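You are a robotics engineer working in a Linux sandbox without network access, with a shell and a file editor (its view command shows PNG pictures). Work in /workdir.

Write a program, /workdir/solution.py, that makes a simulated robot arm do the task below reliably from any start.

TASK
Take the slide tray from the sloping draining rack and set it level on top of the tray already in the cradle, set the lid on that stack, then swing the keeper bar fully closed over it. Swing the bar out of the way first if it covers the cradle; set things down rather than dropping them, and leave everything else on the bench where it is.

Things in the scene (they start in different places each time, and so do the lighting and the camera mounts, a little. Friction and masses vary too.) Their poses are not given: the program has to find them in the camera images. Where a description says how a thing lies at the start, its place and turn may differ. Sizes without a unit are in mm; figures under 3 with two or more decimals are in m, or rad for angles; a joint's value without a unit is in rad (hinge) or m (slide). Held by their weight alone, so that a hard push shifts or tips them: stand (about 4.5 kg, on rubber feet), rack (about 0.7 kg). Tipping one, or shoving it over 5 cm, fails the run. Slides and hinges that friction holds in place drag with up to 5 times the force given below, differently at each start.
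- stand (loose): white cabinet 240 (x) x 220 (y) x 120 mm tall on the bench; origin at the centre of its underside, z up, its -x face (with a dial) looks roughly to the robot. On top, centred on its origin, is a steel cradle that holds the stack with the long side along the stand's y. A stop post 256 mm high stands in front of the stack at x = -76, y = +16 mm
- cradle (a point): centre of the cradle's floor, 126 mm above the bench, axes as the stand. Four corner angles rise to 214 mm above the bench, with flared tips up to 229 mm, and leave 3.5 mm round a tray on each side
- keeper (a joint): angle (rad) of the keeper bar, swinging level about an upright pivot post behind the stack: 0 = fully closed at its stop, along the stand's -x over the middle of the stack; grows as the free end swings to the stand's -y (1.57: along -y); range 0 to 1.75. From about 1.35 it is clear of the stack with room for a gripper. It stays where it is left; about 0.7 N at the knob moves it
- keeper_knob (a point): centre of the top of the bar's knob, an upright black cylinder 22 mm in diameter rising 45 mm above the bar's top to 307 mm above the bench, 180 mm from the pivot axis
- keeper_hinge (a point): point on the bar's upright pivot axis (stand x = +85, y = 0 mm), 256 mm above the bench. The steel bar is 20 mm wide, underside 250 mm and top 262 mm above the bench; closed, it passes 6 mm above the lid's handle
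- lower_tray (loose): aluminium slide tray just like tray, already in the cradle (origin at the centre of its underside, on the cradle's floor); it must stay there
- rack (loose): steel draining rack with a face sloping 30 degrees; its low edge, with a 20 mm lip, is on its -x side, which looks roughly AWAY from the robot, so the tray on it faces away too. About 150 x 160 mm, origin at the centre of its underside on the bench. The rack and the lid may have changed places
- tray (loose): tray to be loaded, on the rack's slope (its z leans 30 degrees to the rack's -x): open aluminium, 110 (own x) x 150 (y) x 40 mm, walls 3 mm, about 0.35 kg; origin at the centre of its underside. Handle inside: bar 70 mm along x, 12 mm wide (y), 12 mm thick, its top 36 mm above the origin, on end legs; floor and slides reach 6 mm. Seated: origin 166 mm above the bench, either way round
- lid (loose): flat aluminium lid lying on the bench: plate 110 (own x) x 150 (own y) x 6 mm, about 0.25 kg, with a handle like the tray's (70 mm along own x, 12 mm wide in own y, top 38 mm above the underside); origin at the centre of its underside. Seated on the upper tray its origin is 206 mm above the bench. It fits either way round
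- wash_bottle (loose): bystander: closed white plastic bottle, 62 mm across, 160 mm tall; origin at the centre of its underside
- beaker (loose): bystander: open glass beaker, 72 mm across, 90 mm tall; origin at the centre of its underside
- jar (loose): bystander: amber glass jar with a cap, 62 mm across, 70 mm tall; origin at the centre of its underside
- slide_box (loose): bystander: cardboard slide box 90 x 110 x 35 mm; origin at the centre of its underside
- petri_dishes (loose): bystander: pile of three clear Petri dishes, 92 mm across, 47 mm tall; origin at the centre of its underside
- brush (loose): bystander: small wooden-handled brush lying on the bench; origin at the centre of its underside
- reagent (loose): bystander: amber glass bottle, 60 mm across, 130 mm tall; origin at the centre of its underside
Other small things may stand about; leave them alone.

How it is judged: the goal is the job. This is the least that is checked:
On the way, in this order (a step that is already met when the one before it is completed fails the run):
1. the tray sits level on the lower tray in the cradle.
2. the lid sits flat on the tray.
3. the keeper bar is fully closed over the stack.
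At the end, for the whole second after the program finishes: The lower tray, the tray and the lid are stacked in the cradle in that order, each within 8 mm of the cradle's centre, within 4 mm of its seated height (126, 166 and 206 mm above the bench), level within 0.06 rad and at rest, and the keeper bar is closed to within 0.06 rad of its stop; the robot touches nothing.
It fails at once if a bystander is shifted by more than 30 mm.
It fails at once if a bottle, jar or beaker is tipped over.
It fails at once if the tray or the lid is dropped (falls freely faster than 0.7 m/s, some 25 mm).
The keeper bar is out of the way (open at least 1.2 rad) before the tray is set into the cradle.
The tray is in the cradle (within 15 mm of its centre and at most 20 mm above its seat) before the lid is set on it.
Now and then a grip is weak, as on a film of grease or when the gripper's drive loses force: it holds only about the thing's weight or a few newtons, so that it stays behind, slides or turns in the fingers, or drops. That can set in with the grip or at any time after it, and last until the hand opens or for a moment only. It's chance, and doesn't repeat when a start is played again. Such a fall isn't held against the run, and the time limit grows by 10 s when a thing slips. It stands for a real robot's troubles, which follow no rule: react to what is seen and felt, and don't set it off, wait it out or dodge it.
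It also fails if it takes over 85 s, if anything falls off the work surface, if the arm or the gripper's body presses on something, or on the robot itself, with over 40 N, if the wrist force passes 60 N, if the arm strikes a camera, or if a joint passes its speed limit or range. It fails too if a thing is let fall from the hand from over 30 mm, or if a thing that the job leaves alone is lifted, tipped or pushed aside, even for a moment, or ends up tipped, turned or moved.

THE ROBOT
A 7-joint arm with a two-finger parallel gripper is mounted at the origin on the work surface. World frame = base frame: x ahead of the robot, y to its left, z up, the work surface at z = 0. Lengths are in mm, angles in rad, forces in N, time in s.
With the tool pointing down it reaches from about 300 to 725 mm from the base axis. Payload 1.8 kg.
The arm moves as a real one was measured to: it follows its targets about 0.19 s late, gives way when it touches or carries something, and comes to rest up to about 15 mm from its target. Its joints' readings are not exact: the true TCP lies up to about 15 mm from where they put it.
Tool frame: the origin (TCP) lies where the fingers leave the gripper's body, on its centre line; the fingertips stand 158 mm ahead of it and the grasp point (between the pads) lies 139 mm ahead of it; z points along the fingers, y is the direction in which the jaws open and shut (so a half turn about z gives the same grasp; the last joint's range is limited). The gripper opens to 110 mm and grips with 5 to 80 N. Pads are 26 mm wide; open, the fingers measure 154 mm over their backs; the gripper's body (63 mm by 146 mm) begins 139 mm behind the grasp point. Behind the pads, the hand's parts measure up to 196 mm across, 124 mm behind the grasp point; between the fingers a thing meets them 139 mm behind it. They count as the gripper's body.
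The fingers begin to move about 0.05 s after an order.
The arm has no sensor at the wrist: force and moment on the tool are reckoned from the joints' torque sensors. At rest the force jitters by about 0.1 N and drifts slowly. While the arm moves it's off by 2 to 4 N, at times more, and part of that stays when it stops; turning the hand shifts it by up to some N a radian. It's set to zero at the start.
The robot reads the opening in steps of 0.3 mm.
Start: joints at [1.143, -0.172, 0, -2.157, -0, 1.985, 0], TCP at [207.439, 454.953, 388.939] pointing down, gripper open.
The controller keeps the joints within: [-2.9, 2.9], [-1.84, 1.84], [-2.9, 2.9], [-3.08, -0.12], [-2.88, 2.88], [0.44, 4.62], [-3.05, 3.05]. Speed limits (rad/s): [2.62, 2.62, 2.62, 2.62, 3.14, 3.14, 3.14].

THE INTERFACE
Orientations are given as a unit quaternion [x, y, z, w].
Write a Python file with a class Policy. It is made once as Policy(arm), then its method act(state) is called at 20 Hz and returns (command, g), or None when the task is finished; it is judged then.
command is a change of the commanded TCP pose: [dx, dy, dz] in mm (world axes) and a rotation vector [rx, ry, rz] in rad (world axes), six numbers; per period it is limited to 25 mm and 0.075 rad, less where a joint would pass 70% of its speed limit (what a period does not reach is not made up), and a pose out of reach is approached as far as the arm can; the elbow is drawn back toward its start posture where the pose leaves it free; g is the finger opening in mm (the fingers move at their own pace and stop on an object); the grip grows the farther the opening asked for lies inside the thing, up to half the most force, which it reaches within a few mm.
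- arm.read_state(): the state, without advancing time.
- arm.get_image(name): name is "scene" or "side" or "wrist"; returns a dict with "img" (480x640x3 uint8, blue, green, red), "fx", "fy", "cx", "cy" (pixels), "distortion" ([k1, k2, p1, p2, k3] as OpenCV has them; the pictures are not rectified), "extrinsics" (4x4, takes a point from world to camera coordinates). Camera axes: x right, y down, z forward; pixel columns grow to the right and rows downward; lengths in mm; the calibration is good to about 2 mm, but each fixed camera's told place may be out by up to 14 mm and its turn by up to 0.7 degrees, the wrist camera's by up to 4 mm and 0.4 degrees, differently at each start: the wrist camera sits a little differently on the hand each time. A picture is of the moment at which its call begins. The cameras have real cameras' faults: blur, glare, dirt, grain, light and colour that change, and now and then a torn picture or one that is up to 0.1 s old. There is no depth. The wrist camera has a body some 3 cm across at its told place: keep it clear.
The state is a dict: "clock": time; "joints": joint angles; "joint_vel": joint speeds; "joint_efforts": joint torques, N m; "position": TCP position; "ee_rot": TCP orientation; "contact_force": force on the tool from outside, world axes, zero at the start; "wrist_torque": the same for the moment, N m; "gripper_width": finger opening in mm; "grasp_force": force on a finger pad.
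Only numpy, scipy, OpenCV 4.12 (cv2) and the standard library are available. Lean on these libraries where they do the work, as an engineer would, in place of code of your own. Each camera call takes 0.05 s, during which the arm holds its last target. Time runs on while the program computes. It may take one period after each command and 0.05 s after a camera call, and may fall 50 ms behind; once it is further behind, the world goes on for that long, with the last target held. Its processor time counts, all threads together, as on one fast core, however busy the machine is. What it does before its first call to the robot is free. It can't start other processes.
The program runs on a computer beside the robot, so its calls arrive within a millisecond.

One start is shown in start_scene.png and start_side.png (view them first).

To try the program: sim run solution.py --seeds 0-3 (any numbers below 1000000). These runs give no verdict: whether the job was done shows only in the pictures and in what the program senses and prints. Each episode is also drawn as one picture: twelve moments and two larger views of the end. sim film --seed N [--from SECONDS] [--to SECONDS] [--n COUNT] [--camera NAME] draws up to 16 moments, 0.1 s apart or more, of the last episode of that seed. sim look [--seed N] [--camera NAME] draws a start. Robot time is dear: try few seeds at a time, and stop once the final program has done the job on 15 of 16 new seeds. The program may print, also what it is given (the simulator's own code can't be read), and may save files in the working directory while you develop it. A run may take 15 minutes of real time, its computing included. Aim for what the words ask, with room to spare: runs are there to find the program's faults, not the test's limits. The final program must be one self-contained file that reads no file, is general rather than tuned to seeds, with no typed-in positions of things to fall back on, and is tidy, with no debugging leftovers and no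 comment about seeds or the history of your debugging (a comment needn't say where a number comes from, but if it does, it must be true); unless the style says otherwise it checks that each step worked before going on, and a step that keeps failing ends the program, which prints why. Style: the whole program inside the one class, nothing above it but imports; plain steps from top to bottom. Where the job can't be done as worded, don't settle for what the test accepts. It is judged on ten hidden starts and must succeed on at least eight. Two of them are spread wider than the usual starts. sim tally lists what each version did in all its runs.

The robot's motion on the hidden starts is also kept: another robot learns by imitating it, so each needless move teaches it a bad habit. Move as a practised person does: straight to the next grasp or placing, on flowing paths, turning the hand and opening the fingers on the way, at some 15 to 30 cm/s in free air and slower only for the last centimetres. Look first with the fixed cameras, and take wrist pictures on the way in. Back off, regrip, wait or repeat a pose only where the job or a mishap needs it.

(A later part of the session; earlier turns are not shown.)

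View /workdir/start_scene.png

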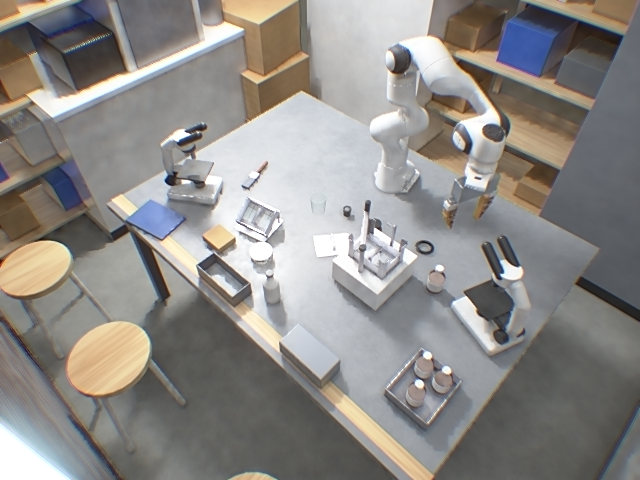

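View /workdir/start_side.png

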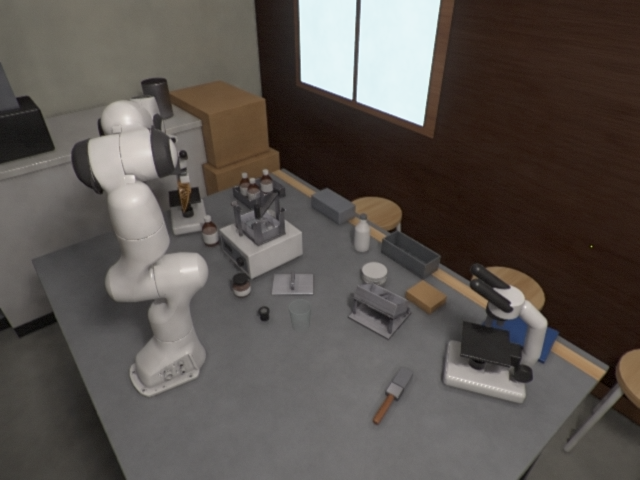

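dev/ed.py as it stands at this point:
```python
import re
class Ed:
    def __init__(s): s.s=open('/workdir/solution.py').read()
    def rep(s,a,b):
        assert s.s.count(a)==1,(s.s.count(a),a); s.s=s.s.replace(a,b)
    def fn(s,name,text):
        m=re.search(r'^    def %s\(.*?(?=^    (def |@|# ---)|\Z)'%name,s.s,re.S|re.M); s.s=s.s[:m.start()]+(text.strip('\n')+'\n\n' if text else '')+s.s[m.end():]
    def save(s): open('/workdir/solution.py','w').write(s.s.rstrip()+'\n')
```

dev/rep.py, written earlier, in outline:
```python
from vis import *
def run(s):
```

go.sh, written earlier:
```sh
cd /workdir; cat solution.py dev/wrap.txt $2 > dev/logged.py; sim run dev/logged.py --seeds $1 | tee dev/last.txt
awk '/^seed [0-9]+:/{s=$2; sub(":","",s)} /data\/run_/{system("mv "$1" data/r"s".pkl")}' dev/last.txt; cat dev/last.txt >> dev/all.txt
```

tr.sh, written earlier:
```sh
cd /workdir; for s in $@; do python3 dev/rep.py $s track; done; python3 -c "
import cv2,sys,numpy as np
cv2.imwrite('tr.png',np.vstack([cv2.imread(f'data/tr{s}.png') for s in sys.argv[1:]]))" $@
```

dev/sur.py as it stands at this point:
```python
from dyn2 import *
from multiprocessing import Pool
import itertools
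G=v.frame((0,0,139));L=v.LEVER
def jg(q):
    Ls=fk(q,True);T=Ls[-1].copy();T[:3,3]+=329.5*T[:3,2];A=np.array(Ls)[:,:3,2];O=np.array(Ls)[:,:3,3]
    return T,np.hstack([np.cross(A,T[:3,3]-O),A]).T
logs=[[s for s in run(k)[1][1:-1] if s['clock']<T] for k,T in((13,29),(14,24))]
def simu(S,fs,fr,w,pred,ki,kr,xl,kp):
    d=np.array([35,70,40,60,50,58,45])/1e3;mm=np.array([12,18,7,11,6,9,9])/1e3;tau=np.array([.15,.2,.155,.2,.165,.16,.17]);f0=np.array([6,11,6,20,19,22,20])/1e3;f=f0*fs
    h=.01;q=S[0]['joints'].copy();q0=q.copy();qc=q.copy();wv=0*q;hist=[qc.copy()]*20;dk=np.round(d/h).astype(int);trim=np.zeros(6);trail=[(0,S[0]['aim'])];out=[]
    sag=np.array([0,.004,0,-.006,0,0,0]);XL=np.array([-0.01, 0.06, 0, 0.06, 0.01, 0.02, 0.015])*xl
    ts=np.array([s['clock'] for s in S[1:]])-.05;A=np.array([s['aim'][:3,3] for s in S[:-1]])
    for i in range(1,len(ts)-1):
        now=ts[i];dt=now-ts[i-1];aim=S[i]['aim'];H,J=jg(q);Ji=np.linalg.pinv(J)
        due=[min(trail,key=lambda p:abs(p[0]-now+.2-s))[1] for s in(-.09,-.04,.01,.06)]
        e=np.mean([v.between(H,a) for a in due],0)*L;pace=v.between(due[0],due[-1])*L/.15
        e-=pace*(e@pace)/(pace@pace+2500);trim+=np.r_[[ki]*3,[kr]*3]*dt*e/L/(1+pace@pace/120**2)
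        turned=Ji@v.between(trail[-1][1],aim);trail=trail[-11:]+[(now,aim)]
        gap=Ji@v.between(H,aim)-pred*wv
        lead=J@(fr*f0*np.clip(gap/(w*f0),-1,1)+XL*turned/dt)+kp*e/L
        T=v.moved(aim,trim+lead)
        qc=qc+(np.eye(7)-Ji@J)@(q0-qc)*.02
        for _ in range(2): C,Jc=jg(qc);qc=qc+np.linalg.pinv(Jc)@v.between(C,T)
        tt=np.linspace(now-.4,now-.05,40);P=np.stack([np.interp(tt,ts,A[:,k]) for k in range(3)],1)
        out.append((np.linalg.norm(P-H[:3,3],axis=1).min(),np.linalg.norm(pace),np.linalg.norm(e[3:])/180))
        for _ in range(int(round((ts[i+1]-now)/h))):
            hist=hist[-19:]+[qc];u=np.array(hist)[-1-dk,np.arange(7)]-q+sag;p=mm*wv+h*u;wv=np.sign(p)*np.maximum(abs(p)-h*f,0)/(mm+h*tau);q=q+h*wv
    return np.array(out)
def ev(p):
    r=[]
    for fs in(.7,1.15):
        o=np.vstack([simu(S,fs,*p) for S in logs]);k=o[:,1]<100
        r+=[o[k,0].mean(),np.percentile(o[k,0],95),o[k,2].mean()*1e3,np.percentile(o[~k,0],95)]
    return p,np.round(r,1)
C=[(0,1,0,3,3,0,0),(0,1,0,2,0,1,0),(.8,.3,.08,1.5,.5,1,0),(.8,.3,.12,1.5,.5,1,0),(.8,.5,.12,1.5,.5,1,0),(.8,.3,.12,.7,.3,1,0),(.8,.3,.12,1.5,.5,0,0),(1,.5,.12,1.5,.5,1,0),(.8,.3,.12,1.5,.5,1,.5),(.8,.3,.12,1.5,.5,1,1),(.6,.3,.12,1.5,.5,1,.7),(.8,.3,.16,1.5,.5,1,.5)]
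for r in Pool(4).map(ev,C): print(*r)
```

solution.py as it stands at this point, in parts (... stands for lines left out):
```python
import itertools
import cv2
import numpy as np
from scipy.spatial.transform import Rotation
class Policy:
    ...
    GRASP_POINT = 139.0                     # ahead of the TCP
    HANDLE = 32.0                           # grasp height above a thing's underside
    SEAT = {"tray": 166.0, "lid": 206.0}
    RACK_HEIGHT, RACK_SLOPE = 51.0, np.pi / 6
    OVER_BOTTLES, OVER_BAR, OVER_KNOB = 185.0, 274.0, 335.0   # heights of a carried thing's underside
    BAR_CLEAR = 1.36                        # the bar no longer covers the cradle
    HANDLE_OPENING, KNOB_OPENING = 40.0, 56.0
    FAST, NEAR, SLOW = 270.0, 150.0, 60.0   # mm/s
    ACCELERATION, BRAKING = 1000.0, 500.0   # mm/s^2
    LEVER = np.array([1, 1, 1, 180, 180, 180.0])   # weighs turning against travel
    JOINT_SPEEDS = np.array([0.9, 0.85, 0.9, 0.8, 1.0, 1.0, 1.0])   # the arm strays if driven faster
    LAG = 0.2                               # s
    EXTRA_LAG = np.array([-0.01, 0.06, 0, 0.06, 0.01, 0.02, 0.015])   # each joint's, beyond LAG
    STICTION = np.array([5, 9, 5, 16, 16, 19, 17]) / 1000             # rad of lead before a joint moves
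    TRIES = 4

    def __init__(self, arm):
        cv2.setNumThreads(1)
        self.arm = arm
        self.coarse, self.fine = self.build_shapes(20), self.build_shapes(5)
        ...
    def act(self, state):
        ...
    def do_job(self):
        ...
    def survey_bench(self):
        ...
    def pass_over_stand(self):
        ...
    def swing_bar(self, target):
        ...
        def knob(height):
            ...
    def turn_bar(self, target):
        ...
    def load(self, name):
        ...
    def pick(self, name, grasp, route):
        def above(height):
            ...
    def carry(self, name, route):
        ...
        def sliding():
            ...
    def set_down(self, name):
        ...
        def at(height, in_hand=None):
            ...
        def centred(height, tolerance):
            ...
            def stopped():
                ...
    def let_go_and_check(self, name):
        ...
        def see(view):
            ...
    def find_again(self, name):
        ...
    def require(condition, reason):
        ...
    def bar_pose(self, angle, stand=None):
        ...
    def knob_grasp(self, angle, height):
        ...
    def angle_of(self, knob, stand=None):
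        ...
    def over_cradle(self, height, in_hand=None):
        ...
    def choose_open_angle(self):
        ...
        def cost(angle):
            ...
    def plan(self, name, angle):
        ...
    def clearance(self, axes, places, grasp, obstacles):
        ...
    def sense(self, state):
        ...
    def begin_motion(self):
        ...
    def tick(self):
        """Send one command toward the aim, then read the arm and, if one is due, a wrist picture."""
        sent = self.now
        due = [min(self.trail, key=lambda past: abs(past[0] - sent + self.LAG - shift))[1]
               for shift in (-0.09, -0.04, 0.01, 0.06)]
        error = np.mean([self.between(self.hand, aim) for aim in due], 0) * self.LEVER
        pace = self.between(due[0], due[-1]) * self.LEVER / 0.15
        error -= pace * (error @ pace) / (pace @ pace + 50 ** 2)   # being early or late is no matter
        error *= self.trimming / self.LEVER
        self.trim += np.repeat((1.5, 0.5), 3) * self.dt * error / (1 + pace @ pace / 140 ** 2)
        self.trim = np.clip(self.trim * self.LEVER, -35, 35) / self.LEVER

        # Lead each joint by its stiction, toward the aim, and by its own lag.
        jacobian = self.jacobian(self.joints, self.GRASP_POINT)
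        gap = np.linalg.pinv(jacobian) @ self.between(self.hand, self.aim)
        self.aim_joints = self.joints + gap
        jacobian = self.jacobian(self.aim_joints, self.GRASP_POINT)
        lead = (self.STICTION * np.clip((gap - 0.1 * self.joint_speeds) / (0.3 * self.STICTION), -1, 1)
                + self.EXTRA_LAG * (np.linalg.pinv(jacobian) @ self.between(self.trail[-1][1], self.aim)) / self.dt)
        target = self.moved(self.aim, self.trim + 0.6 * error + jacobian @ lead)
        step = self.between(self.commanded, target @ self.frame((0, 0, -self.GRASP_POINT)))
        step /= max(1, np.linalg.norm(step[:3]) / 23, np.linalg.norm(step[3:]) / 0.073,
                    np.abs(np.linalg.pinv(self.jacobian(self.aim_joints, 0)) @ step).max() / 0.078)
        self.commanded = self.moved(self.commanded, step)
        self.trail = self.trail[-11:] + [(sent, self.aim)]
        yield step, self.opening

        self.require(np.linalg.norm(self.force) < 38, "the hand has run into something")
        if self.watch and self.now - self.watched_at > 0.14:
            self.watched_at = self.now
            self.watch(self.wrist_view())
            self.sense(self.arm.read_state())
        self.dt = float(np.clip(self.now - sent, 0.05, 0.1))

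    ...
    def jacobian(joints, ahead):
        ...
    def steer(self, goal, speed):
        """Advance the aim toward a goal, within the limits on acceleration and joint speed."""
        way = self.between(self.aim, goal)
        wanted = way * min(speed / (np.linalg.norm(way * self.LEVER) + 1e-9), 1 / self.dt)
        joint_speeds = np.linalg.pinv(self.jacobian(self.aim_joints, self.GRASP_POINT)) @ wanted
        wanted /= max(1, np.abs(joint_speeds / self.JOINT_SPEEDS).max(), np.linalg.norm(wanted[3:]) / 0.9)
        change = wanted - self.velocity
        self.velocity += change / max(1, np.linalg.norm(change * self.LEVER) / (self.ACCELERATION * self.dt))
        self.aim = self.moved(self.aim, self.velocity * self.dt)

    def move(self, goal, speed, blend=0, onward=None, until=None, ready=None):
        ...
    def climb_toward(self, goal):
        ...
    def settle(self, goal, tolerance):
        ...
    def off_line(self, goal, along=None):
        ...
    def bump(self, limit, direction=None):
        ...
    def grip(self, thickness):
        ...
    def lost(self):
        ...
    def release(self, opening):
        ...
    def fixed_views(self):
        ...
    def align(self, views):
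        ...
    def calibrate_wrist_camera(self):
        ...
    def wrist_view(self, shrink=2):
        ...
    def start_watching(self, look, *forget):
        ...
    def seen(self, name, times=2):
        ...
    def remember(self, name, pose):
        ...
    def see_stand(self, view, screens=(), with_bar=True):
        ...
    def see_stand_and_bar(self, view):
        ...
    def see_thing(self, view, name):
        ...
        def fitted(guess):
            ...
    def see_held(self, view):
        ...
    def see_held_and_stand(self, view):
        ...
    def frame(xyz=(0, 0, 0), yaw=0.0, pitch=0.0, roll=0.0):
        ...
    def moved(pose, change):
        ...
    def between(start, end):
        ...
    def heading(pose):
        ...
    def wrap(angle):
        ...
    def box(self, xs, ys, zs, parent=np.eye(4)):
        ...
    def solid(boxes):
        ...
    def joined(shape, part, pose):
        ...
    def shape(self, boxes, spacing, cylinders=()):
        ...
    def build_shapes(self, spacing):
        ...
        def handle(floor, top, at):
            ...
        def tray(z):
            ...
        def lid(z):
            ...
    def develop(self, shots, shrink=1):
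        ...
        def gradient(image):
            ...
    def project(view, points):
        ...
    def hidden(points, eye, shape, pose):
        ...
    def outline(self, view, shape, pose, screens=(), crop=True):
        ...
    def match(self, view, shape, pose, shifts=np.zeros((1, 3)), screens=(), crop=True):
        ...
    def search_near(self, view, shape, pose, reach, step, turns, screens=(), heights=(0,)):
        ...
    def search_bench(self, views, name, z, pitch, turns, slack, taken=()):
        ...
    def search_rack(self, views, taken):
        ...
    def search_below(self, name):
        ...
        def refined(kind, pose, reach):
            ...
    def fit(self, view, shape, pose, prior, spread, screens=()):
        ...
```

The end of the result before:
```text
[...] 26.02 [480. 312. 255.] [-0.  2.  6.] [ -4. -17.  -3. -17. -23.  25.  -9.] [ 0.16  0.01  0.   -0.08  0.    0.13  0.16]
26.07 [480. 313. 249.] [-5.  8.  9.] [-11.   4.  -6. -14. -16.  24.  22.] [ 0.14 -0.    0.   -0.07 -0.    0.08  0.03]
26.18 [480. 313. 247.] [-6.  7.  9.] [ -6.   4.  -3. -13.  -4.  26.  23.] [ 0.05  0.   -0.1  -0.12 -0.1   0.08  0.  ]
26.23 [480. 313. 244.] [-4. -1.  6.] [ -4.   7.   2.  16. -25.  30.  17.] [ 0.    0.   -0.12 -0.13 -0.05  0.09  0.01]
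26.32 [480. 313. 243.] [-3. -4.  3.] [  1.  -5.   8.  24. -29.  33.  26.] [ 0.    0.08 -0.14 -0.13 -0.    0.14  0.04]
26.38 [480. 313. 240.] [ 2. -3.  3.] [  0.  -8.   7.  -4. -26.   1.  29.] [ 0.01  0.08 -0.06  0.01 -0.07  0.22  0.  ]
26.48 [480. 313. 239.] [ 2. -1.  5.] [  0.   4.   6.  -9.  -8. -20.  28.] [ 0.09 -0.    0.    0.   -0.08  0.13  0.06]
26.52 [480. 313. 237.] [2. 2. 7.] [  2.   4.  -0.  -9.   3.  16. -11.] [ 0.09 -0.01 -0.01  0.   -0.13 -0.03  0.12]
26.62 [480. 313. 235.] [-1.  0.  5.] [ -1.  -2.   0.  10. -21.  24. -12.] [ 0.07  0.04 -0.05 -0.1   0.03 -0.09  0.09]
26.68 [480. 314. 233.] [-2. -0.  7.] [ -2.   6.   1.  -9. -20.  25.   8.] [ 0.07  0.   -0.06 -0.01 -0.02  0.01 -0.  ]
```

```bash
cd /workdir; export OMP_NUM_THREADS=1; python3 - <<'E'
s=open('dev/sur.py').read()
s=s.replace("((13,29),(14,24))","((13,34),(15,33))").replace("[35,70,40,60,50,58,45]","[60,85,60,75,85,70,60]").replace("[12,18,7,11,6,9,9]","[15,20,8,13,5,10,9]").replace("[.15,.2,.155,.2,.165,.16,.17]","[.14,.21,.14,.22,.15,.15,.16]").replace("f0=np.array([6,11,6,20,19,22,20])/1e3;f=f0*fs","f0=np.array([4,9,5,11,19,23,22])/1e3;f=f0*fs;fr=np.array(fr)[[0,1,0,1,2,2,2]]")
s=s.replace("np.linalg.norm(e[3:])/180))","np.linalg.norm(e[3:])/180,*(J@wv)[:3]))").replace("np.percentile(o[~k,0],95)]","np.percentile(o[~k,0],95),np.linalg.norm(np.diff(o[:,3:],axis=0),axis=1)[k[1:]].mean()]")
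a=s.index("C=[(0,1")
s=s[:a]+'''C=[((0,0,0),1,0,1.5,.5,1,0),((1.1,1.2,.85),.3,.1,1.5,.5,1,.6)]+list(itertools.product([(0,.7,.8),(.4,.7,.8),(0,.4,.8),(0,.7,.95)],[.3,.8],[.1,.15],[1.2],[.4],[1,1.4],[0,.3]))
R=Pool(4).map(ev,C)
for r in R[:2]+sorted(R,key=lambda r:r[1]@np.tile([2,1,0,.3,.4],2))[:10]: print(*r)
'''
open('dev/sur.py','w').write(s)
E
python3 dev/sur.py
```

```text
((0, 0, 0), 1, 0, 1.5, 0.5, 1, 0) [ 3.2  7.4 12.8 10.  12.   4.4 11.4 18.1 13.9 12.1]
((1.1, 1.2, 0.85), 0.3, 0.1, 1.5, 0.5, 1, 0.6) [ 1.8  4.7  5.3  6.7 21.5  2.   4.9  7.1  6.8 18.4]
((0.4, 0.7, 0.8), 0.3, 0.1, 1.2, 0.4, 1.4, 0.3) [ 2.1  4.9  5.8  6.3 17.1  2.2  5.8  7.5  6.9 15.1]
((0, 0.7, 0.8), 0.3, 0.1, 1.2, 0.4, 1.4, 0.3) [ 2.2  4.9  6.   6.5 16.9  2.3  6.   7.7  6.8 14.8]
((0.4, 0.7, 0.8), 0.8, 0.1, 1.2, 0.4, 1.4, 0.3) [ 2.3  5.   7.6  6.1 15.2  2.6  6.2 10.   7.2 14.4]
((1.1, 1.2, 0.85), 0.3, 0.1, 1.5, 0.5, 1, 0.6) [ 1.8  4.7  5.3  6.7 21.5  2.   4.9  7.1  6.8 18.4]
((0, 0.7, 0.8), 0.8, 0.1, 1.2, 0.4, 1.4, 0.3) [ 2.4  5.   7.8  6.3 15.1  2.7  6.4 10.2  7.3 14.3]
((0.4, 0.7, 0.8), 0.3, 0.15, 1.2, 0.4, 1.4, 0.3) [ 2.2  4.8  6.9  6.2 19.5  2.3  5.1  8.5  7.  17. ]
((0.4, 0.7, 0.8), 0.8, 0.15, 1.2, 0.4, 1.4, 0.3) [ 2.2  5.1  7.9  6.1 17.   2.6  6.4 10.5  7.5 15.3]
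((0, 0.7, 0.95), 0.3, 0.1, 1.2, 0.4, 1.4, 0.3) [ 2.5  5.4  6.5  7.2 18.1  2.4  5.6  7.1  7.1 15.1]
((0.4, 0.7, 0.8), 0.3, 0.1, 1.2, 0.4, 1, 0.3) [ 2.4  5.7  6.4  7.6 16.6  2.5  5.8  7.8  8.  14.4]
((0, 0.7, 0.8), 0.3, 0.15, 1.2, 0.4, 1.4, 0.3) [ 2.4  5.1  7.3  6.3 19.2  2.4  5.5  8.7  7.1 16.8]
```

```bash
cd /workdir; python3 - <<'E'
import sys;sys.path.insert(0,'dev')
from ed import *
e=Ed()
e.rep('[5, 9, 5, 16, 16, 19, 17]) / 1000','[1, 6, 1, 8, 15, 18, 17]) / 1000 ');e.rep('[-0.01, 0.06, 0, 0.06, 0.01, 0.02, 0.015]','[-0.01, 0.08, 0, 0.08, 0.015, 0.025, 0.02]')
e.rep('(gap - 0.1 * self.joint_speeds) / (0.3 *','(gap - 0.11 * self.joint_speeds) / (0.6 *');e.rep('0.6 * error','0.25 * error');e.rep('(1.5, 0.5)','(1.2, 0.4)')
e.rep('1.0, 1.0, 1.0])','1.0, 1.0, 1.2])');e.rep('wanted[3:]) / 0.9','wanted[3:]) / 1.15')
e.rep('''        if self.watch and self.now - self.watched_at > 0.14:''','''        turning = np.linalg.norm(self.velocity[3:]) > 0.8   # a picture costs a period, which a quick turn needs
        if self.watch and self.now - self.watched_at > (0.29 if turning else 0.14):''')
e.save()
E
bash dev/go.sh 0,2,6,8; bash dev/tr.sh 0 2 6 8
```

View /workdir/tr.png

```text
seed 0: ran (32.36 s, 1.66 s of it while the program computed)
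  peaks (forces smoothed over 0.04 s; joint_speed as a share of its limit): {'wrist_N': 6.64, 'joint_speed': 0.43}
  printed:
    data/run_1799219042120027041.pkl
    Done at 31.1 s: tray and lid seated, bar at -0.001 rad.
seed 2: ran (37.75 s, 1.75 s of it while the program computed)
  peaks (forces smoothed over 0.04 s; joint_speed as a share of its limit): {'wrist_N': 7.66, 'joint_speed': 0.43}
  printed:
    data/run_1799219040478870207.pkl
    Done at 36.5 s: tray and lid seated, bar at -0.002 rad.
seed 6: ran (43.39 s, 1.84 s of it while the program computed)
  peaks (forces smoothed over 0.04 s; joint_speed as a share of its limit): {'wrist_N': 5.87, 'joint_speed': 0.36}
  printed:
    data/run_1799219040458141292.pkl
    The lid is not seated at 24.3 s; taking it again.
    The lid is not seated at 30.2 s; taking it again.
    The lid is not seated at 36.1 s; taking it again.
    The lid is not seated at 42.1 s; taking it again.
    Stopped at 42.1 s: the lid could not be seated in 4 tries
seed 8: ran (35.33 s, 1.73 s of it while the program computed)
  peaks (forces smoothed over 0.04 s; joint_speed as a share of its limit): {'wrist_N': 8.58, 'joint_speed': 0.43}
  printed:
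    data/run_1799219040053319342.pkl
    Done at 34.0 s: tray and lid seated, bar at 0.000 rad.
seed 0 drawn, picture: /workdir/pics/film_35_0.png
seed 2 drawn, picture: /workdir/pics/film_35_2.png
seed 6 drawn, picture: /workdir/pics/film_35_6.png
seed 8 drawn, picture: /workdir/pics/film_35_8.png
4 run
```

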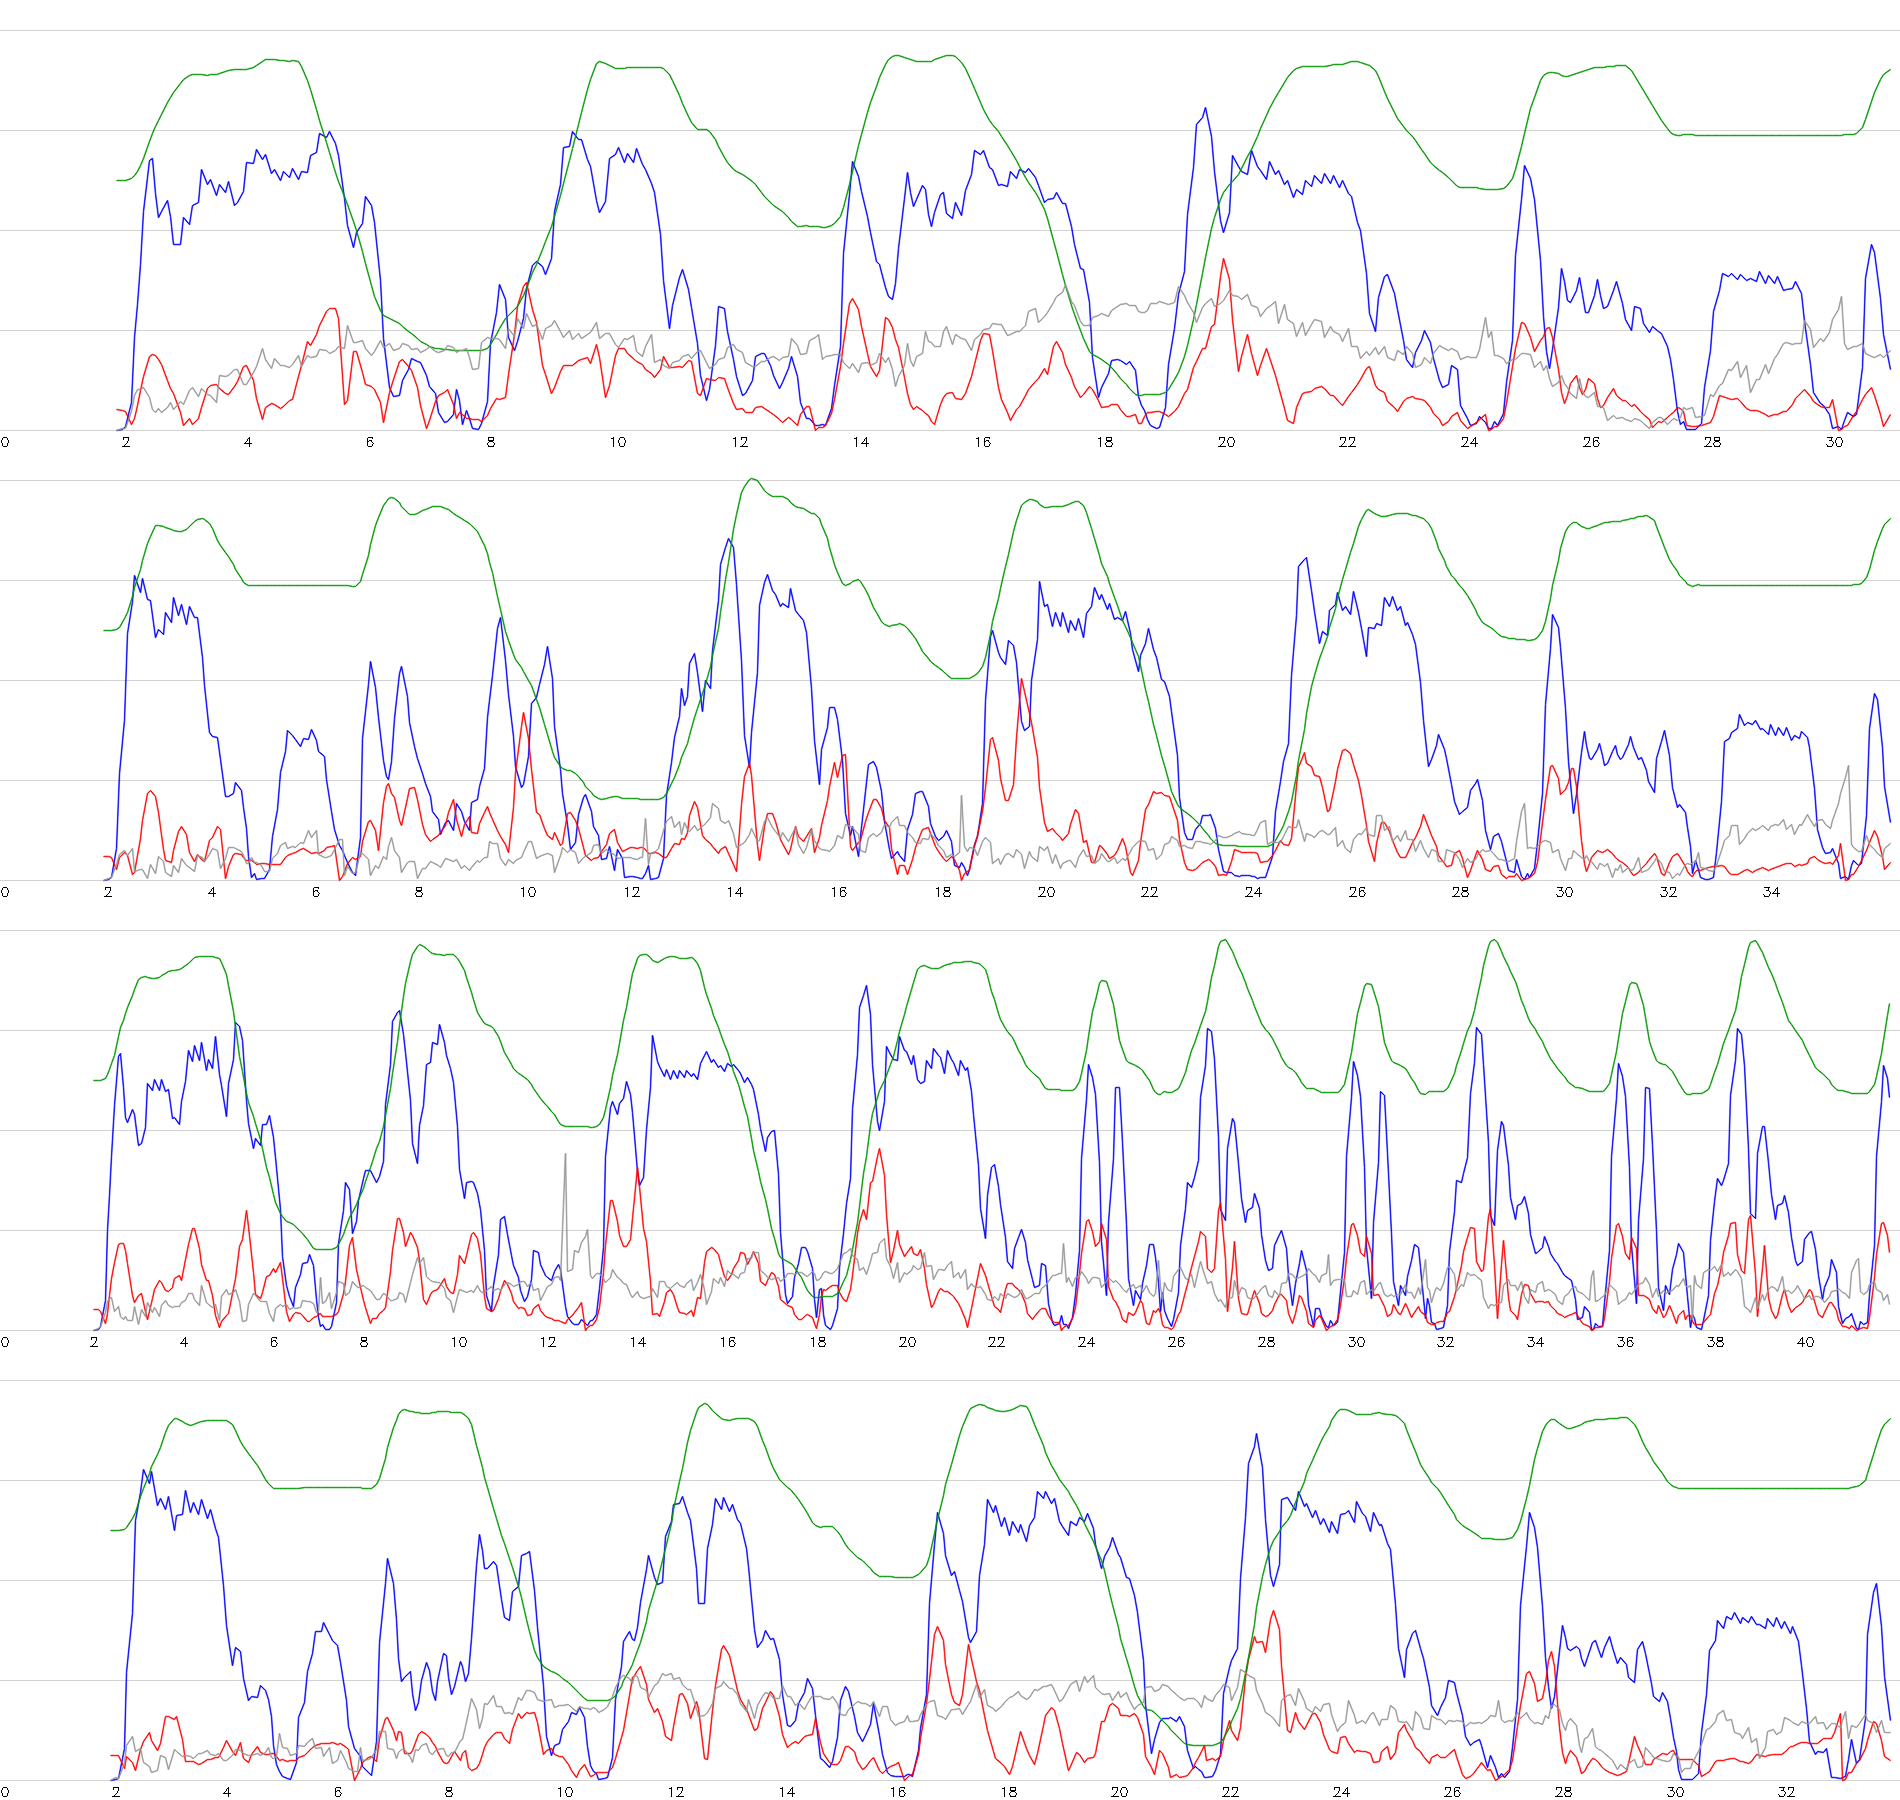

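```bash
cd /workdir; python3 dev/rep.py 6 fit 22.5 24.8; cat > dev/seat.py <<'E'
from rep import *
for sd in sys.argv[1:]:
  I,S,m=run(sd)
  for c in I:
    f=c['fits']
    if not c['held'] and len(f)>1 and f[1][0] in('lid','tray'):
        print(sd,round(c['t'],1),f[1][0],' | '.join(f"{' '.join(str(show(np.linalg.inv(f[0][1])@x[1])).split())} {x[2]:.2f}" for x in f[1:]))
E
python3 dev/seat.py 0 2 8 13 14 15|grep lid; python3 - <<'E'
import sys;sys.path.insert(0,'dev')
from rep import *
O=[]
for sd,t in((6,23.8),(6,24.2),(0,24.8),(8,27.4)):
    I,S,m=run(sd);c=min(I,key=lambda c:abs(c['t']-t));w=viewof(c,m);i=cv2.resize(w['image'],None,fx=1.5,fy=1.5)
    f=max([f for f in c['fits'] if f[0]=='lid'],key=lambda f:f[2]);draw(i,w,v.fine['lid'],f[1],sc=1.5);O.append(i)
cv2.imwrite('m.png',np.vstack([np.hstack(O[:2]),np.hstack(O[2:])]))
E
```

View /workdir/m.png

```text
22.64 z284 held [-4.2 0.5 34.1 3.139 0.019 -3.092] 0.92 155 | stand+tray [515.3 275.6 0.6 -0.117 -0.027 -0.004] 0.62 230
22.79 z270 held [-4.2 0.5 34.1 3.139 0.018 -3.092] 0.92 155 | stand+tray [514.8 276.6 0.5 -0.12 -0.025 -0.002] 0.63 236
22.94 z260 held [-4.3 0.5 34.2 3.139 0.018 -3.091] 0.91 154 | stand+tray [514.4 276.9 1.3 -0.12 -0.024 -0.003] 0.66 229
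23.09 z253 held [-4.3 0.5 34.2 3.139 0.017 -3.091] 0.91 154 | stand+tray [514.3 275.8 1.4 -0.117 -0.026 -0.005] 0.62 213
23.24 z244 held [-4.3 0.4 34.1 3.139 0.017 -3.091] 0.93 157 | stand+tray [513.2 277.9 4.2 -0.123 -0.02 -0. ] 0.64 229
23.39 z240 held [-4.5 1. 34.1 -3.141 0.024 -3.075] 0.90 149 | stand+tray [513.5 278. 4. -0.121 -0.022 0. ] 0.68 237
23.54 z241 held [-4.6 1.1 34.1 3.141 0.025 -3.075] 0.91 149 | stand+tray [513.3 278.1 3.6 -0.123 -0.021 0. ] 0.72 259
23.84 z239 stand+tray [512.9 278.4 4.6 -0.126 -0.019 -0. ] 0.68 248 | lid [509.1 277. 205.1 3.018 0.012 -0.01 ] 0.87 209
23.99 z244 stand+tray [513.5 278. 4.5 -0.121 -0.021 -0.001] 0.66 246 | lid [509.2 277.1 205.2 3.017 0.011 -0.015] 0.85 205
24.14 z268 stand+tray [514.3 277.8 4.6 -0.125 -0.023 -0.002] 0.73 289 | lid [509.5 276.7 203.9 3.015 0.012 -0.015] 0.80 192
24.29 z306 stand+tray [515.2 277.5 4.1 -0.129 -0.024 -0.001] 0.74 322 | lid [510.1 276.4 202.9 3.014 0.011 -0.015] 0.83 202
24.44 z340 lid [510.7 275.9 202.2 3.012 0.013 -0.016] 0.89 224
24.59 z350 lid [510.9 275.8 202.2 3.011 0.013 -0.016] 0.94 239
24.74 z336 lid [510.6 275.9 202.4 3.012 0.011 -0.016] 0.93 241
0 14.4 lid [-51.7 37.1 -8. -0.12 0. 0. ] 0.00
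0 14.5 lid [-51.7 37.1 -8. -0.12 0. 0. ] 0.00
0 14.8 lid [-51.7 37.1 -8. -0.12 0. 0. ] 0.00
0 15.1 lid [-51.7 37.1 -8. -0.12 0. 0. ] 0.00
0 15.4 lid [-51.7 37.1 -8. -0.12 0. 0. ] 0.00
0 15.6 lid [-51.7 37.1 -8. -0.12 0. 0. ] 0.00
0 15.8 lid [-51.7 37.1 -8. -0.12 0. 0. ] 0.00
0 15.9 lid [-51.7 37.1 -8. -0.12 0. 0. ] 0.00
0 16.1 lid [-4.1 45.5 0.7 -0.102 0. 0. ] 0.30
0 16.2 lid [ 0.6 49.8 -7.4 0.043 0. 0.002] 0.28
0 16.4 lid [-19.9 -29.2 8.4 0.009 0.003 -0.001] 0.99
0 16.5 lid [-21.3 -28.8 0.4 -0.002 0.003 -0.003] 0.95
0 17.0 lid [ 0.2 0.2 2.2 -0. -0.001 0.003] 0.73
0 17.1 lid [ 0. 0.3 2.5 -0.001 0.001 0.008] 0.73
0 24.7 lid [ 1.9 -0.2 203.1 -3.125 -0.013 0.011] 0.80
0 24.8 lid [ 1.9 -0.2 203.2 -3.123 -0.018 0.01 ] 0.81
0 25.0 lid [ 1.8 -0.7 201.3 -3.123 -0.02 0.016] 0.76 | [ 1.8 -0.7 201.3 -3.123 -0.02 0.016] 0.76
0 25.1 lid [ 0.7 -0.3 199.6 3.141 -0.009 0.011] 0.92
2 19.5 lid [ 1.2 63.6 -8. -0.12 0. 0. ] 0.00
2 19.6 lid [ 1.2 63.6 -8. -0.12 0. 0. ] 0.00
2 19.8 lid [ 1.2 63.6 -8. -0.12 0. 0. ] 0.00
2 19.9 lid [ 1.2 63.6 -8. -0.12 0. 0. ] 0.00
2 20.1 lid [ 1.2 63.6 -8. -0.12 0. 0. ] 0.00
2 20.2 lid [ 1.2 63.6 -8. -0.12 0. 0. ] 0.00
2 20.4 lid [-27.7 28.8 -8. 0.08 0. 0. ] 0.00
2 20.6 lid [-23. 35.9 -9.2 -0.011 0.001 0.003] 0.94
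2 20.7 lid [-26.5 39.6 -9.1 -0.003 -0. 0.003] 0.97
2 23.2 lid [ 0. 0. 0. 0. 0. -0.] 0.79
2 23.6 lid [ 0. 0. 0. -0. 0. 0.] 0.79
2 23.7 lid [ 0. 0. 0. 0. 0. -0.] 0.79
2 23.9 lid [ 0. -0. 0. 0. 0. 0.] 0.76
2 29.6 lid [ 1. 0.2 200.7 3.142 -0. -0.019] 0.86
2 29.7 lid [ 1.1 0.3 201. -3.139 -0.007 -0.01 ] 0.83
2 29.9 lid [ 0.9 0.4 199.7 -3.139 -0.007 -0.008] 0.83
2 30.0 lid [ 1.1 0.3 200.6 -3.14 -0.011 -0.007] 0.85
8 17.2 lid [-1.7 63.6 -8. -0.12 0. 0. ] 0.00
8 17.4 lid [-1.7 63.6 -8. -0.12 0. 0. ] 0.00
8 17.5 lid [-1.7 63.6 -8. -0.12 0. 0. ] 0.00
8 17.7 lid [-1.7 63.6 -8. -0.12 0. 0. ] 0.00
8 17.8 lid [-1.7 63.6 -8. -0.12 0. 0. ] 0.00
8 18.0 lid [-1.7 63.6 -8. -0.12 0. 0. ] 0.00
8 18.1 lid [-1.7 63.6 -8. -0.12 0. 0. ] 0.00
8 18.3 lid [-1.7 63.6 -8. -0.12 0. 0. ] 0.00
8 18.7 lid [ 0. 0.1 -0.1 -0.002 -0. 0. ] 0.78
8 18.9 lid [ 0. 0. 0. -0. 0. 0.] 0.78
8 21.4 lid [ 0. 0. -0. 0. 0. 0.] 0.80
8 27.1 lid [ 1. -1. 201.1 -3.141 -0.016 0.021] 0.79 | [ 1. -1. 201.1 -3.141 -0.016 0.021] 0.79
8 27.3 lid [ 1. -1.1 201.5 -3.141 -0.011 0.023] 0.88
8 27.4 lid [ 1. -1.3 200. 3.141 -0.008 0.01 ] 0.86
8 27.6 lid [ 1. -1.5 200.5 3.141 -0.011 0.001] 0.77 | [ 5.3 -2.9 210.4 -3.14 -0.009 0.034] 0.72
13 18.2 lid [-51.7 37.1 -8. -0.12 0. 0. ] 0.00
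13 18.4 lid [-51.7 37.1 -8. -0.12 0. 0. ] 0.00
13 18.5 lid [-51.7 37.1 -8. -0.12 0. 0. ] 0.00
13 18.6 lid [-51.7 37.1 -8. -0.12 0. 0. ] 0.00
13 18.8 lid [-7.1 0.5 -1.7 0.108 -0.001 -0.001] 0.00
13 18.9 lid [-12.9 -22. -0.4 0.078 0. 0. ] 0.76
13 19.1 lid [-14.9 -25.1 -10.8 0.114 0. 0.001] 0.55
13 19.2 lid [-51.7 37.1 -8. -0.12 0. 0. ] 0.00
13 19.4 lid [-47.8 37.2 -9. -0.124 -0. -0. ] 0.00
13 19.6 lid [ 0.5 -19.9 0.1 0.008 0. 0. ] 0.92
13 19.7 lid [ -5.6 -18.5 -11.7 -0.026 -0.002 -0.001] 0.94
13 19.9 lid [ -2. -16.7 -5.7 0.01 0.003 0. ] 0.99
13 20.0 lid [ 1.1 -0. 2.9 -0.002 -0.004 -0.001] 0.60
13 20.1 lid [-1.2 -7.7 -3.7 0.008 0.004 -0.002] 0.91
13 28.4 lid [ 0.7 0.3 201.3 -0.002 0.01 0.02 ] 0.85
13 28.6 lid [ 0.7 0.3 201.2 -0.003 0.013 0.02 ] 0.85
13 28.7 lid [ 0.9 0.5 200.6 0. 0.016 0.012] 0.83
13 28.9 lid [ 0.9 0.8 200.9 -0.002 0.015 0.005] 0.83
14 19.3 lid [-22.7 1.2 -4. -0.006 -0. 0.001] 0.84
14 22.2 lid [ 0. -0. 0. 0. 0. -0.] 0.78
14 22.6 lid [-0. 0. 0. 0. 0. -0.] 0.77
14 27.3 lid [ 2.1 1.6 207.1 3.135 -0.005 0.017] 0.79 | [ 2.7 2.7 201.6 3.138 -0.008 0.003] 0.74
14 27.5 lid [ 2.6 2.1 204.9 3.141 -0.006 0.01 ] 0.84
14 27.6 lid [ 2.2 0.8 205.5 -3.14 -0.005 0.009] 0.80 | [ 2.2 0.8 205.5 -3.14 -0.005 0.009] 0.80
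14 27.8 lid [ 2.9 1.6 200.4 -3.127 -0.003 -0.001] 0.83
15 17.0 lid [ 3.1 -16. 11.9 0.003 0.009 0.001] 0.81
15 27.1 lid [ 2.3 2.8 202.2 -0.005 0.008 0.016] 0.73 | [ 2.3 2.8 202.2 -0.005 0.008 0.016] 0.73
15 27.2 lid [ 2.3 2.6 201.8 -0.002 0.007 0.018] 0.70 | [ 2.3 2.6 201.8 -0.002 0.007 0.018] 0.70
15 27.4 lid [ 2.1 2.5 200.5 -0.003 0.003 0.016] 0.72 | [ 2.1 2.5 200.5 -0.003 0.003 0.016] 0.72
15 27.5 lid [ 2.4 2.5 199.2 0.001 0. 0.013] 0.81
```

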